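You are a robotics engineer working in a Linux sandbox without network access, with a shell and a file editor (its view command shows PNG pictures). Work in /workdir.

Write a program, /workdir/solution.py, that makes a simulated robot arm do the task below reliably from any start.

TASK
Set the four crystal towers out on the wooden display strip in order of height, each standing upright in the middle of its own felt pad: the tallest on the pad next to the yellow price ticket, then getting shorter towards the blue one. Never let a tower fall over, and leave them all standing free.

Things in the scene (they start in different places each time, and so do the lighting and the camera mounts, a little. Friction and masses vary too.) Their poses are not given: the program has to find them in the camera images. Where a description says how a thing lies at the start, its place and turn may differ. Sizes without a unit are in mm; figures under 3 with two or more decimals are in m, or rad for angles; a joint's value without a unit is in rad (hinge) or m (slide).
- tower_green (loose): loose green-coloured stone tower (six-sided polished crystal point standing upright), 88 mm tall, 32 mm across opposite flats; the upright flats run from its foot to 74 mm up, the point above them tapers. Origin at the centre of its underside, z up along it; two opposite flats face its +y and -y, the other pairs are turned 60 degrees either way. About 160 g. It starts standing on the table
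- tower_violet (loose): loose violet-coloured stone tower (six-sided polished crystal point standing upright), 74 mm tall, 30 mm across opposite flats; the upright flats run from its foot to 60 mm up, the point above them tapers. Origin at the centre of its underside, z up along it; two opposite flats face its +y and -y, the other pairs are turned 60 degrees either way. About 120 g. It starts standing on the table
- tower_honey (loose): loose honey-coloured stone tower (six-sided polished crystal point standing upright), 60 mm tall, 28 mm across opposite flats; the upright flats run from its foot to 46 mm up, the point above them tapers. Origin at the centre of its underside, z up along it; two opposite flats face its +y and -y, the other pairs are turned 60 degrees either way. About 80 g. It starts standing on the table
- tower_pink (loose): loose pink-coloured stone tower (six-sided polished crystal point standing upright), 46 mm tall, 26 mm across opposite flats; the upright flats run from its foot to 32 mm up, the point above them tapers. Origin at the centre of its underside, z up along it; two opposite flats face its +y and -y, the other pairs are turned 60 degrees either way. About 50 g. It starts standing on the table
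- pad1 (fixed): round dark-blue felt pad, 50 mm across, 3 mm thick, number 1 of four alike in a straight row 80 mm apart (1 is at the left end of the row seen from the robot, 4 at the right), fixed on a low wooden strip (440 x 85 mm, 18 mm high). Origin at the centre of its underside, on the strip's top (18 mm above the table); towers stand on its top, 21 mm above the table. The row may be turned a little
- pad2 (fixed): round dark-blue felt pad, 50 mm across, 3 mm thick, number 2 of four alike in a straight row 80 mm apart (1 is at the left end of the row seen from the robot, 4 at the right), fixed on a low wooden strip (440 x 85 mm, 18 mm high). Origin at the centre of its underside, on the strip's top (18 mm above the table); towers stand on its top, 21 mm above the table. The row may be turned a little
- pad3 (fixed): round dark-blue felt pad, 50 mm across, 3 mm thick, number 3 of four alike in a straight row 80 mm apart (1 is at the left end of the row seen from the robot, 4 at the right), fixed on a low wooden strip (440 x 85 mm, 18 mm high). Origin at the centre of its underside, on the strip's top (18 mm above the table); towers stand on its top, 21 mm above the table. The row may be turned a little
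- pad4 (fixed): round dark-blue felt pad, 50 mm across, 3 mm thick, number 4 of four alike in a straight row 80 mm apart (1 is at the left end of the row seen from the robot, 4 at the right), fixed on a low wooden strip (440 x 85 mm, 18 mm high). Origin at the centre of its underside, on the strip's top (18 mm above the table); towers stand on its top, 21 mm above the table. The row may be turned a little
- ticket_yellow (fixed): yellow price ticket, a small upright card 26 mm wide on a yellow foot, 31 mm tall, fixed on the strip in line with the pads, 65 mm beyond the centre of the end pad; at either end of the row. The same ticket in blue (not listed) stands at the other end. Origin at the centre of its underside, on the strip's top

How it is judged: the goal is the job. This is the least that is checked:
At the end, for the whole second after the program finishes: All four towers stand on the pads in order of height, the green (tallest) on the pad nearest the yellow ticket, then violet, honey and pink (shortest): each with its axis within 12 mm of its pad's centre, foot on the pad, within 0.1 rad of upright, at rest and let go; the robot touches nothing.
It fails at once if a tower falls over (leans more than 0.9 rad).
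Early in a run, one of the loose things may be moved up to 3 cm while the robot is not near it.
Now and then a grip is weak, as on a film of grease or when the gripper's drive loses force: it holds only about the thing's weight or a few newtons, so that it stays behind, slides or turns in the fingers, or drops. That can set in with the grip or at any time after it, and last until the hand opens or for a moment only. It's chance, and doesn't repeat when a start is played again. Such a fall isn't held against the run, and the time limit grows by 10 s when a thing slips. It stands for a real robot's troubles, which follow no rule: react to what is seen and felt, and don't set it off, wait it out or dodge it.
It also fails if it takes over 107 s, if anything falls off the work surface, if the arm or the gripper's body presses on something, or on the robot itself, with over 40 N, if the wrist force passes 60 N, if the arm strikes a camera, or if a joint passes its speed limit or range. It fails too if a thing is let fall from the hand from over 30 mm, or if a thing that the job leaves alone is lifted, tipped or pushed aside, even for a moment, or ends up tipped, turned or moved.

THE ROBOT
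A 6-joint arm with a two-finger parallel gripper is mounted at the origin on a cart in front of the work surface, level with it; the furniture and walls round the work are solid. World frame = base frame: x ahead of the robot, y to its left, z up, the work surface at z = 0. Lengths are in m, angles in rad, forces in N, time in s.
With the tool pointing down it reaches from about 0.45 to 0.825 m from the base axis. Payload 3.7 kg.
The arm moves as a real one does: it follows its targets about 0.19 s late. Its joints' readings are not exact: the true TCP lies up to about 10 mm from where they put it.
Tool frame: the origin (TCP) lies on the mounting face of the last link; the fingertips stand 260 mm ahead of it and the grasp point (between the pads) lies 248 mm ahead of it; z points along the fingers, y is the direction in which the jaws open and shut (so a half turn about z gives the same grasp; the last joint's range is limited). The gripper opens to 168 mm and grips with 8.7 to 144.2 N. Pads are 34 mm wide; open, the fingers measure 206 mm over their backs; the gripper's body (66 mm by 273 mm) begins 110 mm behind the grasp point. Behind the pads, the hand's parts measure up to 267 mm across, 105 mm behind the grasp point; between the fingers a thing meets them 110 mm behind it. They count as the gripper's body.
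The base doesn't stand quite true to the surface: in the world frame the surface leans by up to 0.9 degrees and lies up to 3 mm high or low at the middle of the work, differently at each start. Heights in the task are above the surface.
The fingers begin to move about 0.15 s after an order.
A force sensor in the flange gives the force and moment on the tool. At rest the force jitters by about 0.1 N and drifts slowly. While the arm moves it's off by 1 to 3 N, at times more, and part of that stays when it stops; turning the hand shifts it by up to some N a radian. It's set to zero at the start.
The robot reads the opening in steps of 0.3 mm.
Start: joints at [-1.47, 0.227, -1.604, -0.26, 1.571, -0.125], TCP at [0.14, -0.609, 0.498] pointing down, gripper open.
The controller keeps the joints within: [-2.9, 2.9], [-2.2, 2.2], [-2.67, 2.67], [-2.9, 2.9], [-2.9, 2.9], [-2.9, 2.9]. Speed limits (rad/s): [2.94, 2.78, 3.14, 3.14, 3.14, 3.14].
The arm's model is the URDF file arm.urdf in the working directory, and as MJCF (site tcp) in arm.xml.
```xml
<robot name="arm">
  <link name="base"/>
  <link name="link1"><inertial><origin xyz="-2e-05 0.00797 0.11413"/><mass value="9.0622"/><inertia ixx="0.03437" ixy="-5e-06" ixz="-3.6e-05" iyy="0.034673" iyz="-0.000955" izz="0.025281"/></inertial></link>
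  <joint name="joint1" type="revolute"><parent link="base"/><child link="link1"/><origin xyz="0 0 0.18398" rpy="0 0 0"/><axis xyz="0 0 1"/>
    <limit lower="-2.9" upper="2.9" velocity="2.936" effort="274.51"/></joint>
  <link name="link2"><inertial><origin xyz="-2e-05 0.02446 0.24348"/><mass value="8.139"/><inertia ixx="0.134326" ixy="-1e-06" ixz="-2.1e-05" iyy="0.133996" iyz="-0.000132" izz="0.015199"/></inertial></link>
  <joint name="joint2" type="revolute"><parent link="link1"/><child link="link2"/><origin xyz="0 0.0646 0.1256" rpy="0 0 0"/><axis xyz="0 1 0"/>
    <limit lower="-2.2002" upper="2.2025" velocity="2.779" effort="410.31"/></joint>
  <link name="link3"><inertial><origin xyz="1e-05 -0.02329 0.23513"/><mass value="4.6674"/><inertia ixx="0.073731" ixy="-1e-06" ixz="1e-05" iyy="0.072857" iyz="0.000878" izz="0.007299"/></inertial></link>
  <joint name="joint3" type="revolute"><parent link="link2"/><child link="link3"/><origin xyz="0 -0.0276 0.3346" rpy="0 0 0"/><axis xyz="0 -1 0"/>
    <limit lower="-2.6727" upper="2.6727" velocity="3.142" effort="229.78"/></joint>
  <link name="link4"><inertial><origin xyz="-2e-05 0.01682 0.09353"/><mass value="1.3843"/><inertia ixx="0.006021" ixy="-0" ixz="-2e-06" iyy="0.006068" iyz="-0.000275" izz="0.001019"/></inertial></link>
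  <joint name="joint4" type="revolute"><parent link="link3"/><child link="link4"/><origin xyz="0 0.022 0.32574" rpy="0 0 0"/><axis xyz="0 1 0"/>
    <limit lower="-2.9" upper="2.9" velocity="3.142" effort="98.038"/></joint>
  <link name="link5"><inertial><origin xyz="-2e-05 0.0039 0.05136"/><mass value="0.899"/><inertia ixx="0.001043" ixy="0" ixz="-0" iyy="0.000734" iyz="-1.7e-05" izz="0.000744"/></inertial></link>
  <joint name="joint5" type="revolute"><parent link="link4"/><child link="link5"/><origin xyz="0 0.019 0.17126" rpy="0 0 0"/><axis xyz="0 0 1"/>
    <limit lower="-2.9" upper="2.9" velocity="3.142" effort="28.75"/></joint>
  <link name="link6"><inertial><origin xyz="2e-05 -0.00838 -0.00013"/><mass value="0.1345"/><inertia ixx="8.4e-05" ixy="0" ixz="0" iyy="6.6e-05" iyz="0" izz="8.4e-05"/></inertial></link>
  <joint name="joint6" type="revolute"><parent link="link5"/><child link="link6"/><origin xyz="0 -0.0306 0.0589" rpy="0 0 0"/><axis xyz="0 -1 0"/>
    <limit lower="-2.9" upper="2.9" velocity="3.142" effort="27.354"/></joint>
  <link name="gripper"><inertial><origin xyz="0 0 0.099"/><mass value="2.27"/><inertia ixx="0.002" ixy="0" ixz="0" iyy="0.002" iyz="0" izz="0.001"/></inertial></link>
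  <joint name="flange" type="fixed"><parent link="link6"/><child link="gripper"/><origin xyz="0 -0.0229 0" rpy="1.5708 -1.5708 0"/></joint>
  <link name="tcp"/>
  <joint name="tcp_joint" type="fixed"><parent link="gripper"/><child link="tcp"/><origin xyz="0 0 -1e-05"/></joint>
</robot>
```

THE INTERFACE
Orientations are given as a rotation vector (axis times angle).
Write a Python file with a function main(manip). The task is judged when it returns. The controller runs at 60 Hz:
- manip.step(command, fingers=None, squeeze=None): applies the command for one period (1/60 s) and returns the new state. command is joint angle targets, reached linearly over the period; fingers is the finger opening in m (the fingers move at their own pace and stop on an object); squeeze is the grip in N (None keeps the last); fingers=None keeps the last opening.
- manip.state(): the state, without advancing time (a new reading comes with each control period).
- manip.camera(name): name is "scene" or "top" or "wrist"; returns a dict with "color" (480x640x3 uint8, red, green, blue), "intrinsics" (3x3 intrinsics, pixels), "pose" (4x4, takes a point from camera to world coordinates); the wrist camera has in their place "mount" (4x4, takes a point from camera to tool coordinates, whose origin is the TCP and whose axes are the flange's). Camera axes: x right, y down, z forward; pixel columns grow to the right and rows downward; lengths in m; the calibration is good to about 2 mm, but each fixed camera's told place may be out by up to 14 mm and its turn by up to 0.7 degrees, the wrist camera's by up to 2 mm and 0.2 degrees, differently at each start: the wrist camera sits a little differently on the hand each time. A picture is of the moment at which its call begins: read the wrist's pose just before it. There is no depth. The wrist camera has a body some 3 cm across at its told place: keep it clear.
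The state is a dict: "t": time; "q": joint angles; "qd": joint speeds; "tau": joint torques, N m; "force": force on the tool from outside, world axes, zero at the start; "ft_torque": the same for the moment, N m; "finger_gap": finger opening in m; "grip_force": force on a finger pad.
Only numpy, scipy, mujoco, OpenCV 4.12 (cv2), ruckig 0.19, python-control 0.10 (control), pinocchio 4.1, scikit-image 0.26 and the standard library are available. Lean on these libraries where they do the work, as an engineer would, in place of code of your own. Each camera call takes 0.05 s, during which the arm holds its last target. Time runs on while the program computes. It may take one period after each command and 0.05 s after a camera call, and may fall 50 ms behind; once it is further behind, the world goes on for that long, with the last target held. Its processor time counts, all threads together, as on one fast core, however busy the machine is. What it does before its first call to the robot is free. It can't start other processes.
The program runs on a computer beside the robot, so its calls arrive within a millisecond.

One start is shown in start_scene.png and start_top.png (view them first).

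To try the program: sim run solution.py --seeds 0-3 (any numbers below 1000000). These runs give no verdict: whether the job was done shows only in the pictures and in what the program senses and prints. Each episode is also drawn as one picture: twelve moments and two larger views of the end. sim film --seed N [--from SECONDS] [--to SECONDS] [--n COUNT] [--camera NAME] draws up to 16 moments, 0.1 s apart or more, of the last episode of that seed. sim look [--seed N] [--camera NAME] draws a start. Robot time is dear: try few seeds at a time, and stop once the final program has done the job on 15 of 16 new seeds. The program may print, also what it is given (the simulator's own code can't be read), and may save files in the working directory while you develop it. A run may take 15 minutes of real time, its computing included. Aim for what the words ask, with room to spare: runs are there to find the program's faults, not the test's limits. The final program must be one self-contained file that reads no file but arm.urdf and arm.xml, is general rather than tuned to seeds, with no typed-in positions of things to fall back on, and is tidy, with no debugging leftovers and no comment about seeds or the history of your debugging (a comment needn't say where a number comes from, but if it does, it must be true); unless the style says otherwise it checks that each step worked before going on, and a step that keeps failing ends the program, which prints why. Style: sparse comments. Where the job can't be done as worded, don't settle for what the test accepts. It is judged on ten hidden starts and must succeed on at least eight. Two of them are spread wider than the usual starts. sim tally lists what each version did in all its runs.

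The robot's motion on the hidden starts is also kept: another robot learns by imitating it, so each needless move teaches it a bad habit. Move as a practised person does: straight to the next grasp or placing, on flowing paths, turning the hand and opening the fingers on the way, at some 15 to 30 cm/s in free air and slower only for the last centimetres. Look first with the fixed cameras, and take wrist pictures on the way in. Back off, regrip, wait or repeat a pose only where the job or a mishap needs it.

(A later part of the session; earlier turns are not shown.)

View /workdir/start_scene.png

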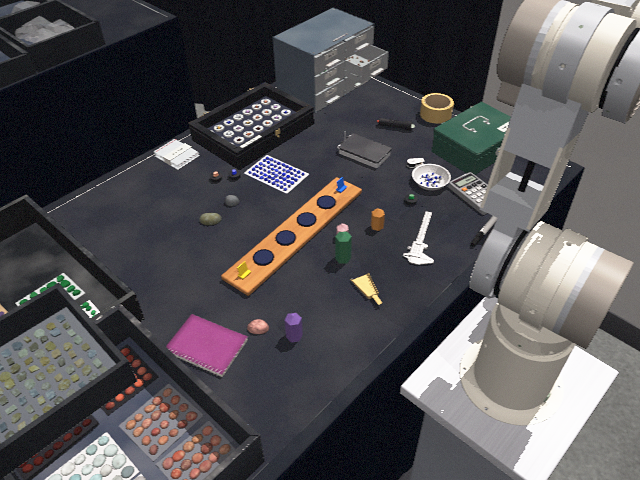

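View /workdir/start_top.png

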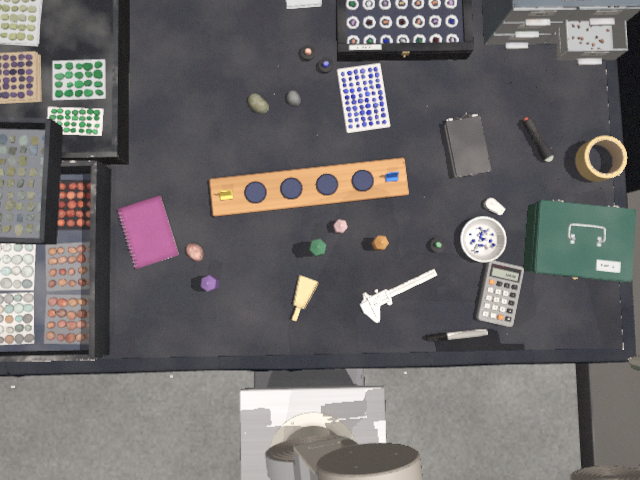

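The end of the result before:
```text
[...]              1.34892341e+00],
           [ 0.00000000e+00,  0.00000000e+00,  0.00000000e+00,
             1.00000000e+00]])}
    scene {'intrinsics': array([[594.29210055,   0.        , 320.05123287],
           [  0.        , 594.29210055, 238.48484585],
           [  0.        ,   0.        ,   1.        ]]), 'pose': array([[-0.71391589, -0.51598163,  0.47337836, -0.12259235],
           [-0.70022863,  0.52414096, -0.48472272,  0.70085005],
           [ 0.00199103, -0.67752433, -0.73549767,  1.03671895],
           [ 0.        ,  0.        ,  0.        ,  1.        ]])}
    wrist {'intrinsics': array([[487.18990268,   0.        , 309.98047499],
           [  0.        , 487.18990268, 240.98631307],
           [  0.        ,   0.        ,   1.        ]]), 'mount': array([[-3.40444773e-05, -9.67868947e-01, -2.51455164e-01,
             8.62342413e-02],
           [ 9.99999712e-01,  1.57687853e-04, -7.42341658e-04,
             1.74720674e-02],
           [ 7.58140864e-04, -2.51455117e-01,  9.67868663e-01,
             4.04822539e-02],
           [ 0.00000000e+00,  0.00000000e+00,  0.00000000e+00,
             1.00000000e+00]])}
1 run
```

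```bash
cd /workdir; cat > probe.py <<'E'
import numpy as np, mujoco, pickle, time
from scipy.spatial.transform import Rotation as Rot
m=mujoco.MjModel.from_xml_path('arm.xml'); d=mujoco.MjData(m)
def fk(q):
    d.qpos[:]=q; mujoco.mj_kinematics(m,d); mujoco.mj_comPos(m,d)
    T=np.eye(4); T[:3,:3]=d.site_xmat[0].reshape(3,3); T[:3,3]=d.site_xpos[0]; return T
def ik(p,yaw,q):
    R=Rot.from_euler('z',yaw).as_matrix()@np.diag([1,-1,-1.]); q=q.copy(); J=np.zeros((6,6))
    for i in range(5):
        T=fk(q); e=np.r_[p-R[:,2]*.248-T[:3,3],Rot.from_matrix(R@T[:3,:3].T).as_rotvec()]
        mujoco.mj_jacSite(m,d,J[:3],J[3:],0); q+=np.linalg.solve(J,e)
    return q
def main(manip):
    s=manip.state(); q=s['q'].copy(); T=fk(q); out={'log':[],'pics':[]}
    for n in ('top','scene'): out[n]=manip.camera(n)
    x=np.r_[T[:3,3]+.248*T[:3,2],np.arctan2(T[1,0],T[0,0])]
    def pic():
        s=manip.state(); c=manip.camera('wrist'); c['s']=s; c['T']=fk(s['q']); out['pics'].append(c)
    def go(y,dur,f=None,pics=()):
        nonlocal x,q
        y=np.array(y); n=int(dur*60)
        for i in range(1,n+20):
            u=min(1,i/n); p=x+(y-x)*(10*u**3-15*u**4+6*u**5); q=ik(p[:3],p[3],q)
            s=manip.step(q,fingers=f); out['log'].append((s,q.copy()))
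            if i in [int(a*n) for a in pics]: pic()
        x=y; pic()
    go([.52,0,.18,0],3.5,.06,(.6,.7,.8))
    go([.55,0,.13,-1.57],1.6,.03,(.5,))
    out['scene2']=manip.camera('scene')
    go([.50,.1,.12,0],1.6,.06,(.5,))
    pickle.dump(out,open(f'd/p{int(time.time()*10)%100000}.pkl','wb'))
E
sim run probe.py --seeds 1-2; ls d pics
```

```text
seed 1: ran (9.5 s)
  peaks (forces smoothed over 0.04 s; joint_speed as a share of its limit): {'wrist_N': 2.47, 'joint_speed': 0.53}
seed 2: ran (9.5 s)
  peaks (forces smoothed over 0.04 s; joint_speed as a share of its limit): {'wrist_N': 2.48, 'joint_speed': 0.53}
seed 1 drawn, picture: /workdir/pics/film_3_1.png
seed 2 drawn, picture: /workdir/pics/film_3_2.png
2 run
d:
p40152.pkl
p40172.pkl

pics:
film_3_1.png
film_3_2.png
look_1.png
look_2.png
look_3.png
look_4.png
look_5.png
look_6.png
look_7.png
```

```bash
cd /workdir; python -c "
import cv2,numpy as np,pickle,glob
import sys
for k,f in enumerate(sorted(glob.glob('d/p*.pkl'))):
  o=pickle.load(open(f,'rb'))
  im=[p['color'][...,::-1] for p in o['pics']]+[o['scene2']['color'][...,::-1]]
  cv2.imwrite(f'm{k}.png',np.vstack([np.hstack(im[i:i+3]) for i in (0,3,6)]))
  print(o['pics'][0]['intrinsics'],o['pics'][0]['mount'])
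  for s,q in o['log'][90:150:2]: print(round(s['t'],3),q[0].round(4),s['q'][0].round(4),s['qd'][0].round(3),s['force'].round(1),s['finger_gap'])
  print([ (round(s['t'],2),round(s['finger_gap'],4)) for s,q in o['log'][:80:3]])
  print(o['log'][-1][0]['q']-o['log'][-1][1])
"; python -c "import matplotlib"
```

View /workdir/m0.png

View /workdir/pics/film_3_2.png

```text
[[487.18990268   0.         309.98047499]
 [  0.         487.18990268 240.98631307]
 [  0.           0.           1.        ]] [[-3.40444773e-05 -9.67868947e-01 -2.51455164e-01  8.62342413e-02]
 [ 9.99999712e-01  1.57687853e-04 -7.42341658e-04  1.74720674e-02]
 [ 7.58140864e-04 -2.51455117e-01  9.67868663e-01  4.04822539e-02]
 [ 0.00000000e+00  0.00000000e+00  0.00000000e+00  1.00000000e+00]]
1.617 -1.0957 -1.207 0.549 [-0.8  3.4 -1.6] 0.059986
1.65 -1.0726 -1.1883 0.573 [-0.3  3.2 -0.7] 0.059986
1.683 -1.0488 -1.1688 0.595 [ 0.   1.1 -0. ] 0.059986
1.717 -1.0242 -1.1485 0.622 [-0.2  0.5 -0.5] 0.059986
1.75 -0.999 -1.1275 0.646 [ 0.2  1.9 -0.9] 0.059986
1.783 -0.9731 -1.1056 0.667 [-0.4  2.3  1.1] 0.059986
1.817 -0.9468 -1.083 0.689 [1.5 3.  1.3] 0.059986
1.85 -0.9199 -1.0596 0.71 [2.2 2.5 3.9] 0.059986
1.883 -0.8925 -1.0356 0.732 [0.2 3.2 2.4] 0.059986
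1.917 -0.8649 -1.0108 0.752 [1.5 2.1 1.5] 0.059986
1.95 -0.8369 -0.9855 0.766 [ 3.4  3.3 -1.1] 0.059986
1.983 -0.8088 -0.9596 0.786 [0.6 2.  0.7] 0.059986
2.017 -0.7806 -0.9332 0.799 [ 0.8  2.3 -0.9] 0.059986
2.05 -0.7524 -0.9063 0.81 [1.4 2.7 0.5] 0.059986
2.083 -0.7242 -0.8791 0.822 [ 3.3  4.4 -0. ] 0.059986
2.117 -0.6962 -0.8515 0.829 [ 0.7  3.4 -0.9] 0.059986
2.15 -0.6685 -0.8237 0.833 [ 2.2  5.3 -0.7] 0.059986
2.183 -0.6411 -0.7958 0.838 [ 3.2  4.4 -0.6] 0.059986
2.267 -0.6141 -0.7261 0.817 [4.3 4.1 1.2] 0.059986
2.3 -0.5876 -0.7002 0.73 [5.3 6.3 0.4] 0.059986
2.333 -0.5617 -0.6774 0.644 [3.1 4.9 0.5] 0.059986
2.367 -0.5364 -0.6566 0.606 [2.7 4.5 0.4] 0.059986
2.4 -0.5118 -0.6365 0.607 [1.6 1.9 1.7] 0.059986
2.433 -0.4879 -0.6158 0.631 [0.3 0.7 0.9] 0.059986
2.467 -0.4648 -0.5943 0.66 [1.3 1.7 0.2] 0.059986
2.5 -0.4425 -0.5718 0.683 [ 2.1  3.9 -0. ] 0.059986
2.533 -0.421 -0.5487 0.7 [0.6 4.9 0.2] 0.059986
2.567 -0.4004 -0.5254 0.702 [ 1.8  4.1 -1.7] 0.059986
2.6 -0.3807 -0.5021 0.695 [0.9 4.9 0.6] 0.059986
2.683 -0.3619 -0.4462 0.616 [3.2 4.4 1.5] 0.059986
[(0.12, 0.1682), (0.17, 0.1682), (0.22, 0.1682), (0.27, 0.1675), (0.32, 0.1628), (0.37, 0.156), (0.42, 0.1486), (0.47, 0.1409), (0.52, 0.1331), (0.57, 0.1254), (0.62, 0.1176), (0.67, 0.1099), (0.72, 0.1021), (0.77, 0.0944), (0.82, 0.0863), (0.87, 0.0785), (0.92, 0.0708), (0.97, 0.064), (1.02, 0.0613), (1.07, 0.0607), (1.12, 0.0603), (1.17, 0.06), (1.22, 0.06), (1.27, 0.06), (1.32, 0.06), (1.37, 0.06), (1.42, 0.06)]
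[-5.35179994e-04  4.79007740e-04  5.62826960e-04  4.84260161e-05
 -1.36766966e-04  1.67372337e-03]
[[487.18990268   0.         309.98047499]
 [  0.         487.18990268 240.98631307]
 [  0.           0.           1.        ]] [[-3.40444773e-05 -9.67868947e-01 -2.51455164e-01  8.62356876e-02]
 [ 9.99999712e-01  1.57687853e-04 -7.42341658e-04  1.74688144e-02]
 [ 7.58140864e-04 -2.51455117e-01  9.67868663e-01  4.04848785e-02]
 [ 0.00000000e+00  0.00000000e+00  0.00000000e+00  1.00000000e+00]]
1.617 -1.0957 -1.207 0.551 [ 0.9 -0.  -1.4] 0.059986
1.65 -1.0726 -1.1883 0.571 [-0.5  0.1 -0.2] 0.059986
1.683 -1.0487 -1.1688 0.598 [-0.  -0.7 -1.2] 0.059986
1.717 -1.0242 -1.1485 0.618 [ 0.3 -1.2 -2.1] 0.059986
1.75 -0.999 -1.1274 0.644 [-0.1 -1.6 -0.7] 0.059986
1.783 -0.9731 -1.1056 0.667 [ 0.1  0.6 -1.3] 0.059986
1.817 -0.9467 -1.083 0.69 [ 1.1  1.6 -1.6] 0.059986
1.85 -0.9198 -1.0596 0.711 [ 0.3  0.5 -0.9] 0.059986
1.883 -0.8925 -1.0356 0.733 [0.3 0.2 1.7] 0.059986
1.917 -0.8649 -1.0109 0.752 [-1.7 -0.6  2.1] 0.059986
1.95 -0.8369 -0.9855 0.77 [-2.5  0.6 -0.2] 0.059986
1.983 -0.8088 -0.9596 0.786 [-1.7  1.5 -0.8] 0.059986
2.017 -0.7806 -0.9332 0.801 [-2.   2.2 -0.3] 0.059986
2.05 -0.7523 -0.9063 0.811 [ 0.6 -0.6  0.3] 0.059986
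2.083 -0.7242 -0.879 0.821 [ 0.8  0.8 -0.3] 0.059986
2.117 -0.6962 -0.8515 0.83 [ 0.2  1.7 -1.3] 0.059986
2.15 -0.6685 -0.8237 0.837 [-0.4  0.3 -0.7] 0.059986
2.183 -0.6411 -0.7958 0.839 [ 1.1  4.4 -0.3] 0.059986
2.267 -0.6141 -0.7261 0.818 [ 2.7  1.6 -0.6] 0.059986
2.3 -0.5876 -0.7002 0.731 [ 3.4  3.3 -0. ] 0.059986
2.333 -0.5617 -0.6773 0.647 [ 1.8  3.5 -1.2] 0.059986
2.367 -0.5364 -0.6566 0.606 [-0.8  2.6  0.1] 0.059986
2.4 -0.5118 -0.6365 0.607 [-2.1  1.3  0.4] 0.059986
2.433 -0.4879 -0.6158 0.631 [-1.5  0.1  1. ] 0.059986
2.467 -0.4648 -0.5943 0.658 [-0.9 -0.5 -0.6] 0.059986
2.5 -0.4425 -0.5718 0.685 [-0.8 -0.  -0.4] 0.059986
2.533 -0.421 -0.5487 0.7 [-0.5  0.6  0.4] 0.059986
2.567 -0.4004 -0.5254 0.702 [-0.3  0.5  1.2] 0.059986
2.6 -0.3807 -0.5021 0.694 [0.4 1.1 0.6] 0.059986
2.683 -0.3619 -0.4463 0.614 [-0.1  2.8 -0.1] 0.059986
[(0.12, 0.1682), (0.17, 0.1682), (0.22, 0.1682), (0.27, 0.1675), (0.32, 0.1628), (0.37, 0.156), (0.42, 0.1486), (0.47, 0.1409), (0.52, 0.1331), (0.57, 0.1254), (0.62, 0.1176), (0.67, 0.1099), (0.72, 0.1021), (0.77, 0.0944), (0.82, 0.0863), (0.87, 0.0785), (0.92, 0.0708), (0.97, 0.064), (1.02, 0.0613), (1.07, 0.0607), (1.12, 0.0603), (1.17, 0.06), (1.22, 0.06), (1.27, 0.06), (1.32, 0.06), (1.37, 0.06), (1.42, 0.06)]
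[-5.11530728e-04  4.92444798e-04  5.36238155e-04  3.81987052e-05
 -1.74439428e-04  1.65709806e-03]
```

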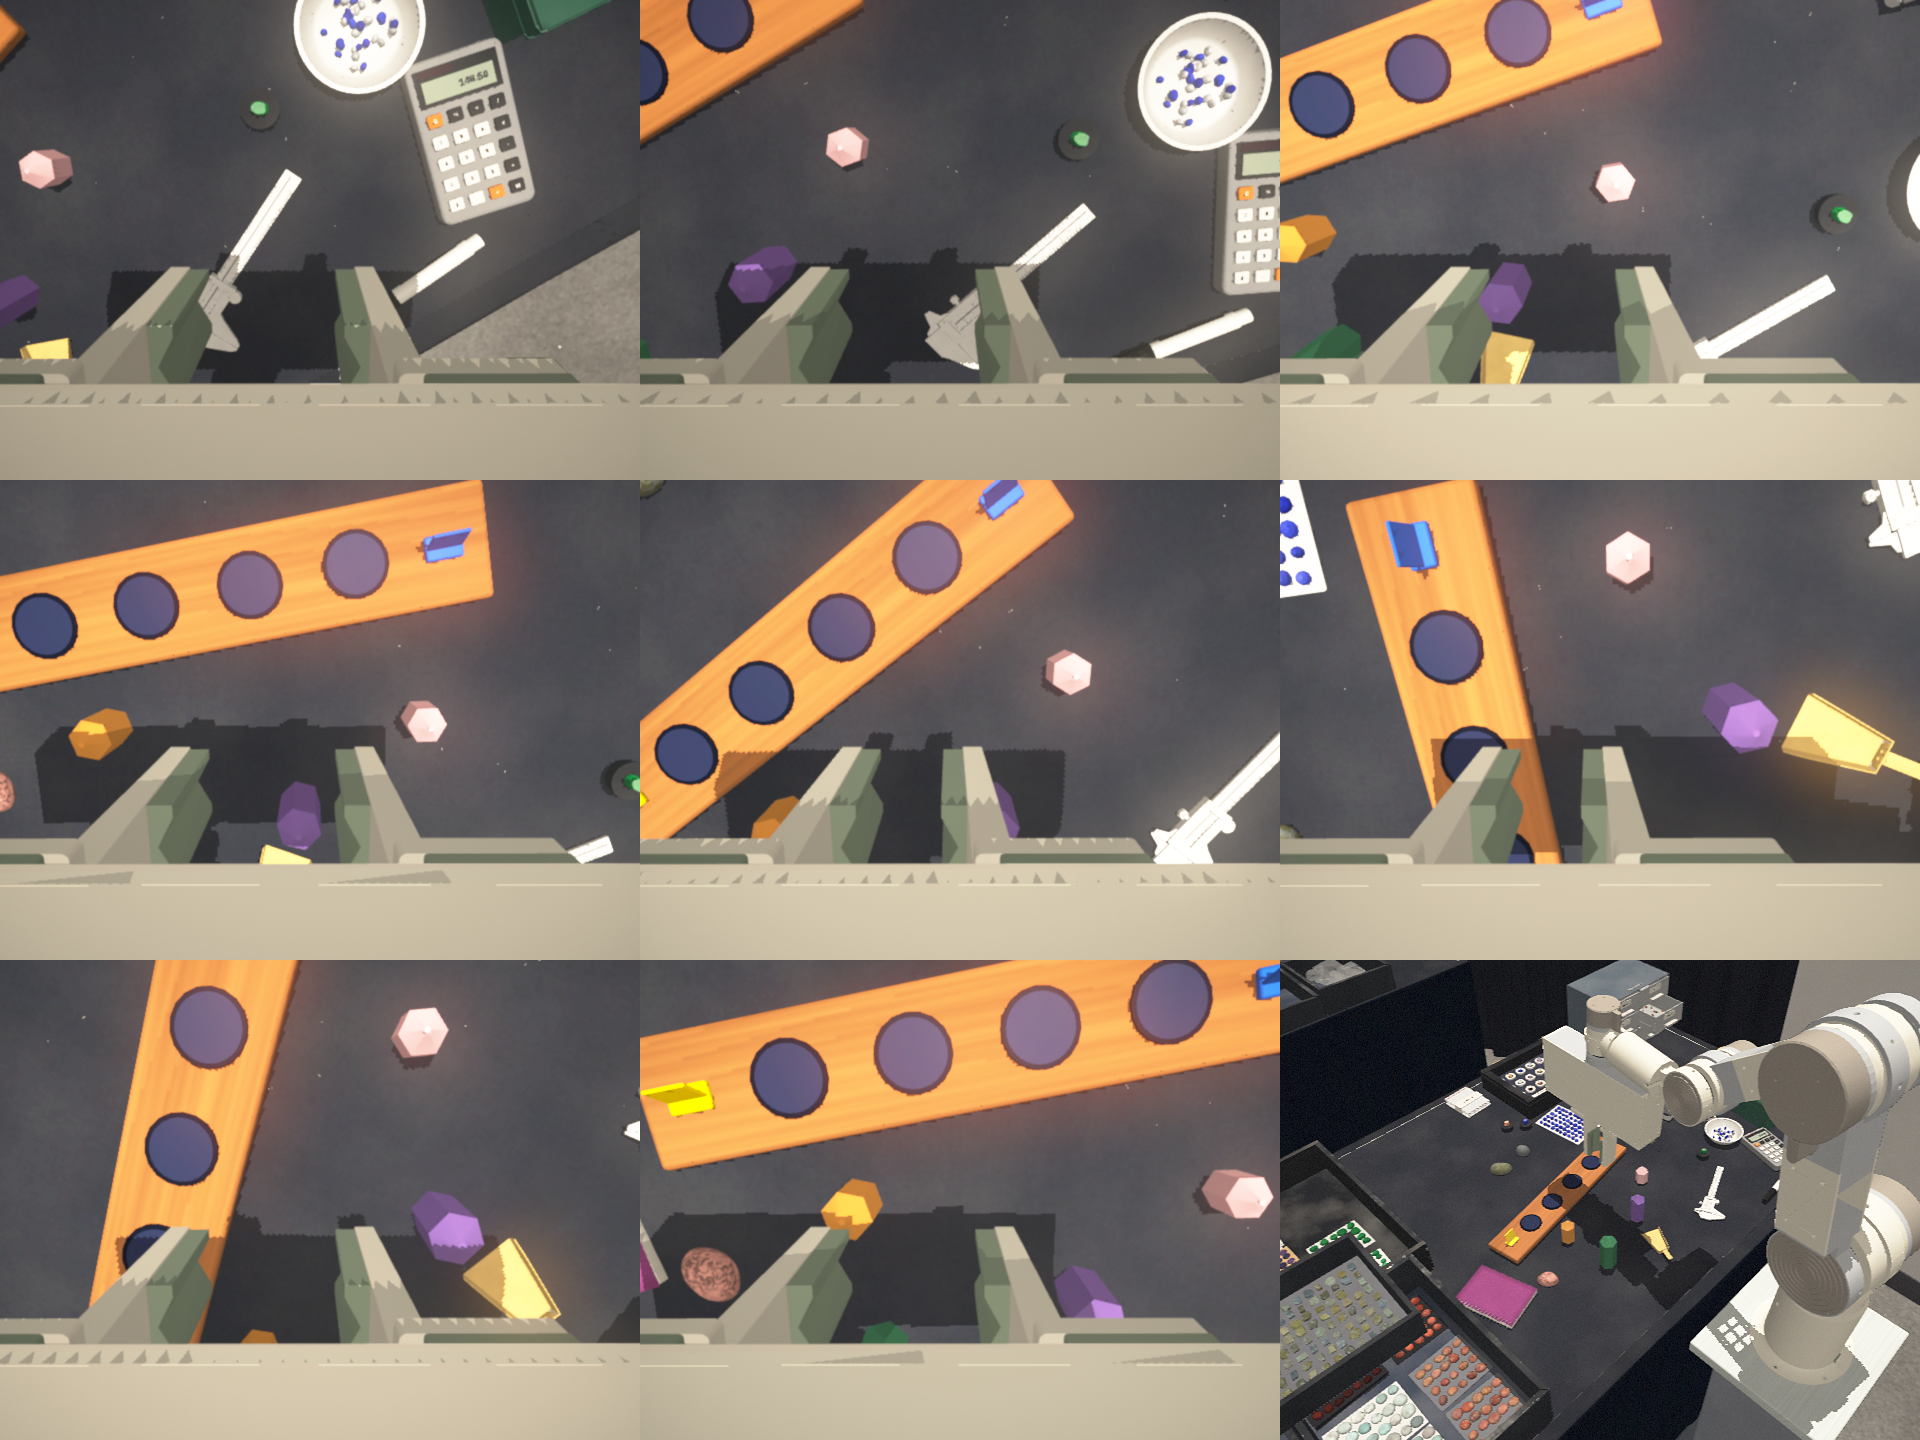

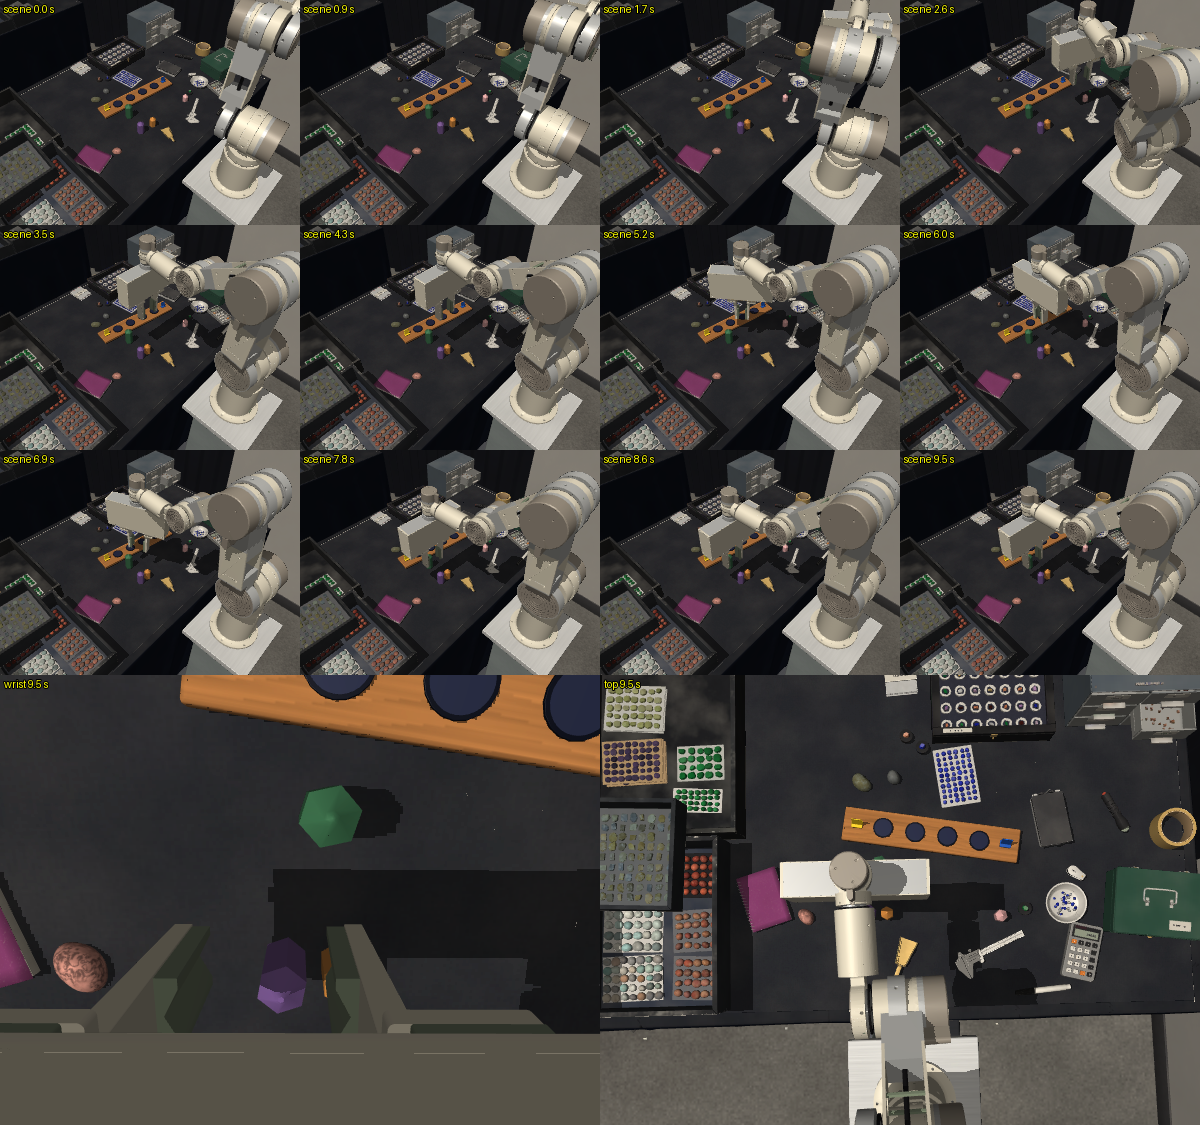

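```bash
cd /workdir; mkdir -p L; for s in $(seq 10 39); do for c in top scene; do f=$(sim look --seed $s --camera $c | awk '{print $2}'); mv $f L/${c}_$s.png; done; done; python -c "
import cv2,numpy as np,pickle,glob
im=[cv2.imread(f'L/top_{i}.png')[110:330,130:490] for i in range(10,40)]
cv2.imwrite('m.png',np.vstack([np.hstack(im[i:i+5]) for i in range(0,30,5)]))
for f in sorted(glob.glob('d/p*.pkl')):
  o=pickle.load(open(f,'rb')); print(o['top']['pose'].round(3),o['scene']['pose'].round(3))
"
```

View /workdir/m.png

```text
[[-1.900e-02 -9.990e-01  4.500e-02  4.100e-01]
 [-1.000e+00  1.900e-02 -2.000e-03  3.100e-02]
 [ 1.000e-03 -4.500e-02 -9.990e-01  1.349e+00]
 [ 0.000e+00  0.000e+00  0.000e+00  1.000e+00]] [[-0.714 -0.516  0.473 -0.123]
 [-0.7    0.524 -0.485  0.701]
 [ 0.002 -0.678 -0.735  1.037]
 [ 0.     0.     0.     1.   ]]
[[-0.031 -0.996  0.085  0.383]
 [-0.999  0.032  0.015  0.005]
 [-0.018 -0.085 -0.996  1.385]
 [ 0.     0.     0.     1.   ]] [[-0.721 -0.505  0.474 -0.165]
 [-0.693  0.538 -0.48   0.675]
 [-0.013 -0.675 -0.738  1.04 ]
 [ 0.     0.     0.     1.   ]]
```

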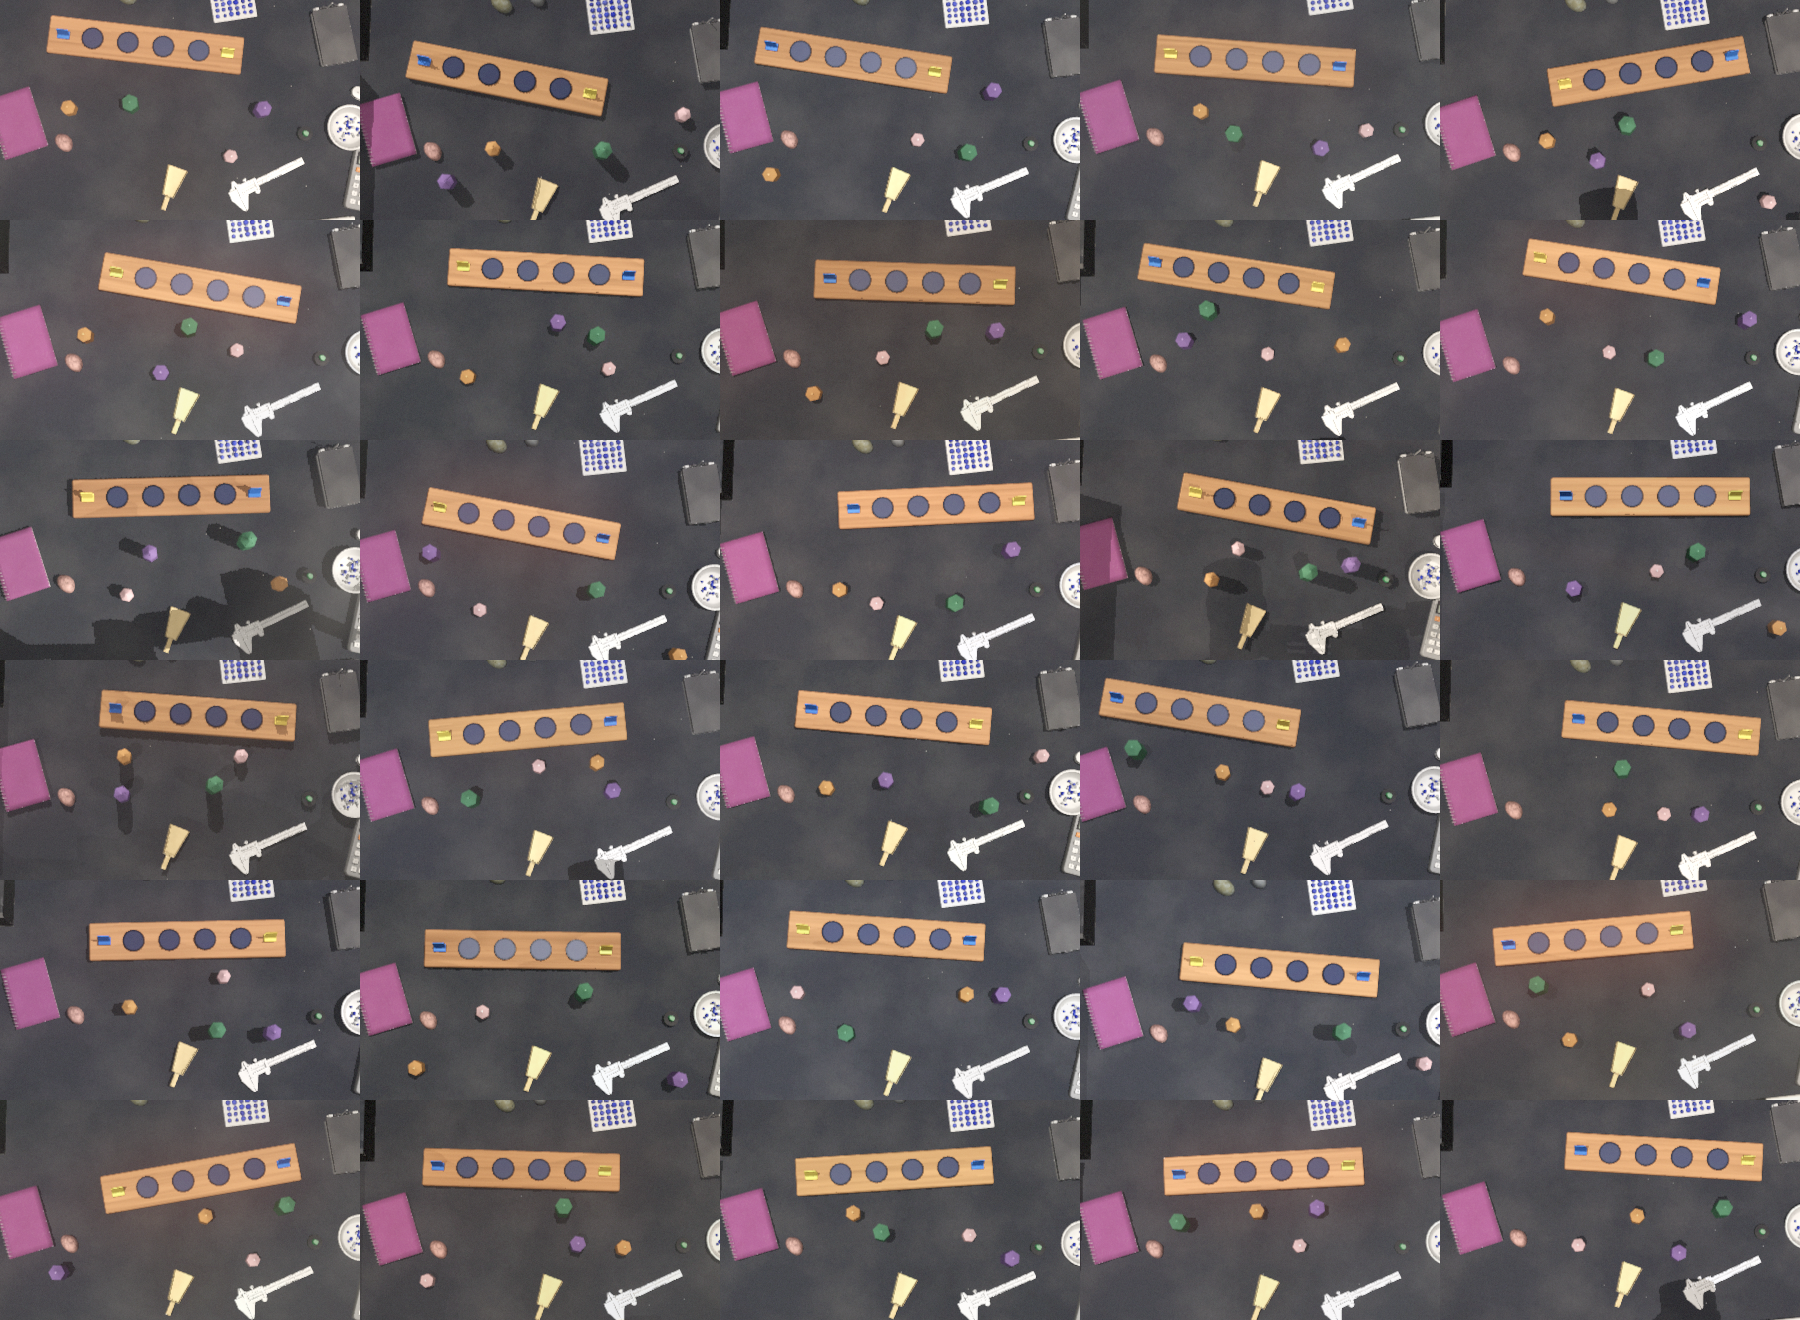

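```bash
cd /workdir; cat > calib.py <<'E'
import cv2,numpy as np,pickle,glob
o=pickle.load(open(sorted(glob.glob('d/p*.pkl'))[0],'rb'))
sift=cv2.SIFT_create(); out={}
for c in ('top','scene'):
    K,P=o[c]['intrinsics'],o[c]['pose']
    k0,d0=sift.detectAndCompute(cv2.cvtColor(o[c]['color'],cv2.COLOR_RGB2GRAY),None)
    for f in sorted(glob.glob(f'L/{c}_*.png')):
        s=int(f.split('_')[1][:-4]); im=cv2.imread(f)[...,::-1].copy()
        k,d=sift.detectAndCompute(cv2.cvtColor(im,cv2.COLOR_RGB2GRAY),None)
        g=[a for a,b in cv2.BFMatcher().knnMatch(d0,d,2) if a.distance<.75*b.distance]
        u=np.array([k0[a.queryIdx].pt for a in g]); v=np.array([k[a.trainIdx].pt for a in g])
        r=(P[:3,:3]@np.linalg.inv(K)@np.c_[u,np.ones(len(u))].T).T; X=P[:3,3]+r*((.012-P[2,3])/r[:,2])[:,None]
        ok=(X[:,0]>.2)&(abs(X[:,1])<.6)&(X[:,0]<1.)
        W=np.linalg.inv(P)
        _,rv,tv,inl=cv2.solvePnPRansac(X[ok],v[ok],K,None,cv2.Rodrigues(W[:3,:3])[0],W[:3,3].copy().reshape(3,1),True,500,1.5)
        W=np.eye(4); W[:3,:3]=cv2.Rodrigues(rv)[0]; W[:3,3]=tv.ravel()
        out.setdefault(s,{})[c]=dict(color=im,intrinsics=K,pose=np.linalg.inv(W))
        print(c,s,len(inl),np.linalg.inv(W)[:3,3].round(2),end='; ')
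pickle.dump(out,open('d/looks.pkl','wb'))
E
python calib.py; python -c "
import cv2,numpy as np,pickle,glob
im=[cv2.resize(cv2.imread(f'L/scene_{i}.png')[150:370,200:520],None,fx=1.5,fy=1.5) for i in (11,14,17,20,21,23,25,27,31,33,34,36)]
cv2.imwrite('m.png',np.vstack([np.hstack(im[i:i+4]) for i in range(0,12,4)]))"
```

View /workdir/m.png

View /workdir/m1.png

```text
top 10 393 [0.4  0.03 1.38]; top 11 279 [0.4  0.03 1.35]; top 12 327 [0.4  0.02 1.38]; top 13 313 [0.41 0.02 1.35]; top 14 344 [0.4  0.02 1.35]; top 15 296 [0.39 0.02 1.34]; top 16 317 [0.4  0.03 1.38]; top 17 308 [0.42 0.03 1.35]; top 18 251 [0.4  0.03 1.39]; top 19 337 [0.39 0.02 1.38]; top 20 231 [0.4  0.03 1.36]; top 21 266 [0.41 0.03 1.37]; top 22 281 [0.41 0.03 1.38]; top 23 164 [0.41 0.04 1.38]; top 24 411 [0.41 0.03 1.36]; top 25 189 [0.42 0.03 1.38]; top 26 263 [0.4  0.01 1.37]; top 27 314 [0.39 0.03 1.38]; top 28 276 [0.37 0.02 1.35]; top 29 264 [0.41 0.03 1.37]; top 30 247 [0.4  0.04 1.38]; top 31 270 [0.38 0.03 1.37]; top 32 247 [0.4  0.03 1.37]; top 33 273 [0.39 0.02 1.36]; top 34 362 [0.41 0.03 1.36]; top 35 250 [0.41 0.03 1.36]; top 36 278 [0.39 0.03 1.37]; top 37 261 [0.42 0.04 1.37]; top 38 241 [0.41 0.02 1.35]; top 39 353 [0.4  0.02 1.37]; scene 10 71 [-0.17  0.69  1.01]; scene 11 57 [-0.15  0.7   1.05]; scene 12 99 [-0.13  0.68  1.05]; scene 13 114 [-0.13  0.69  1.03]; scene 14 123 [-0.13  0.69  1.02]; scene 15 112 [-0.15  0.7   1.02]; scene 16 63 [-0.15  0.67  1.04]; scene 17 90 [-0.14  0.68  1.02]; scene 18 98 [-0.14  0.69  1.04]; scene 19 65 [-0.15  0.67  1.03]; scene 20 82 [-0.15  0.68  1.03]; scene 21 58 [-0.15  0.7   1.04]; scene 22 79 [-0.16  0.71  1.03]; scene 23 30 [-0.18  0.65  1.02]; scene 24 115 [-0.13  0.7   1.02]; scene 25 86 [-0.14  0.68  1.02]; scene 26 109 [-0.16  0.71  1.03]; scene 27 72 [-0.13  0.71  1.05]; scene 28 131 [-0.15  0.69  1.05]; scene 29 112 [-0.14  0.69  1.05]; scene 30 79 [-0.15  0.7   1.04]; scene 31 58 [-0.16  0.67  1.03]; scene 32 96 [-0.13  0.68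  1.03]; scene 33 103 [-0.16  0.69  1.04]; scene 34 88 [-0.13  0.68  1.03]; scene 35 102 [-0.15  0.7   1.03]; scene 36 99 [-0.15  0.67  1.02]; scene 37 58 [-0.16  0.67  1.05]; scene 38 86 [-0.14  0.71  1.04]; scene 39 53 [-0.16  0.67  1.03];
```

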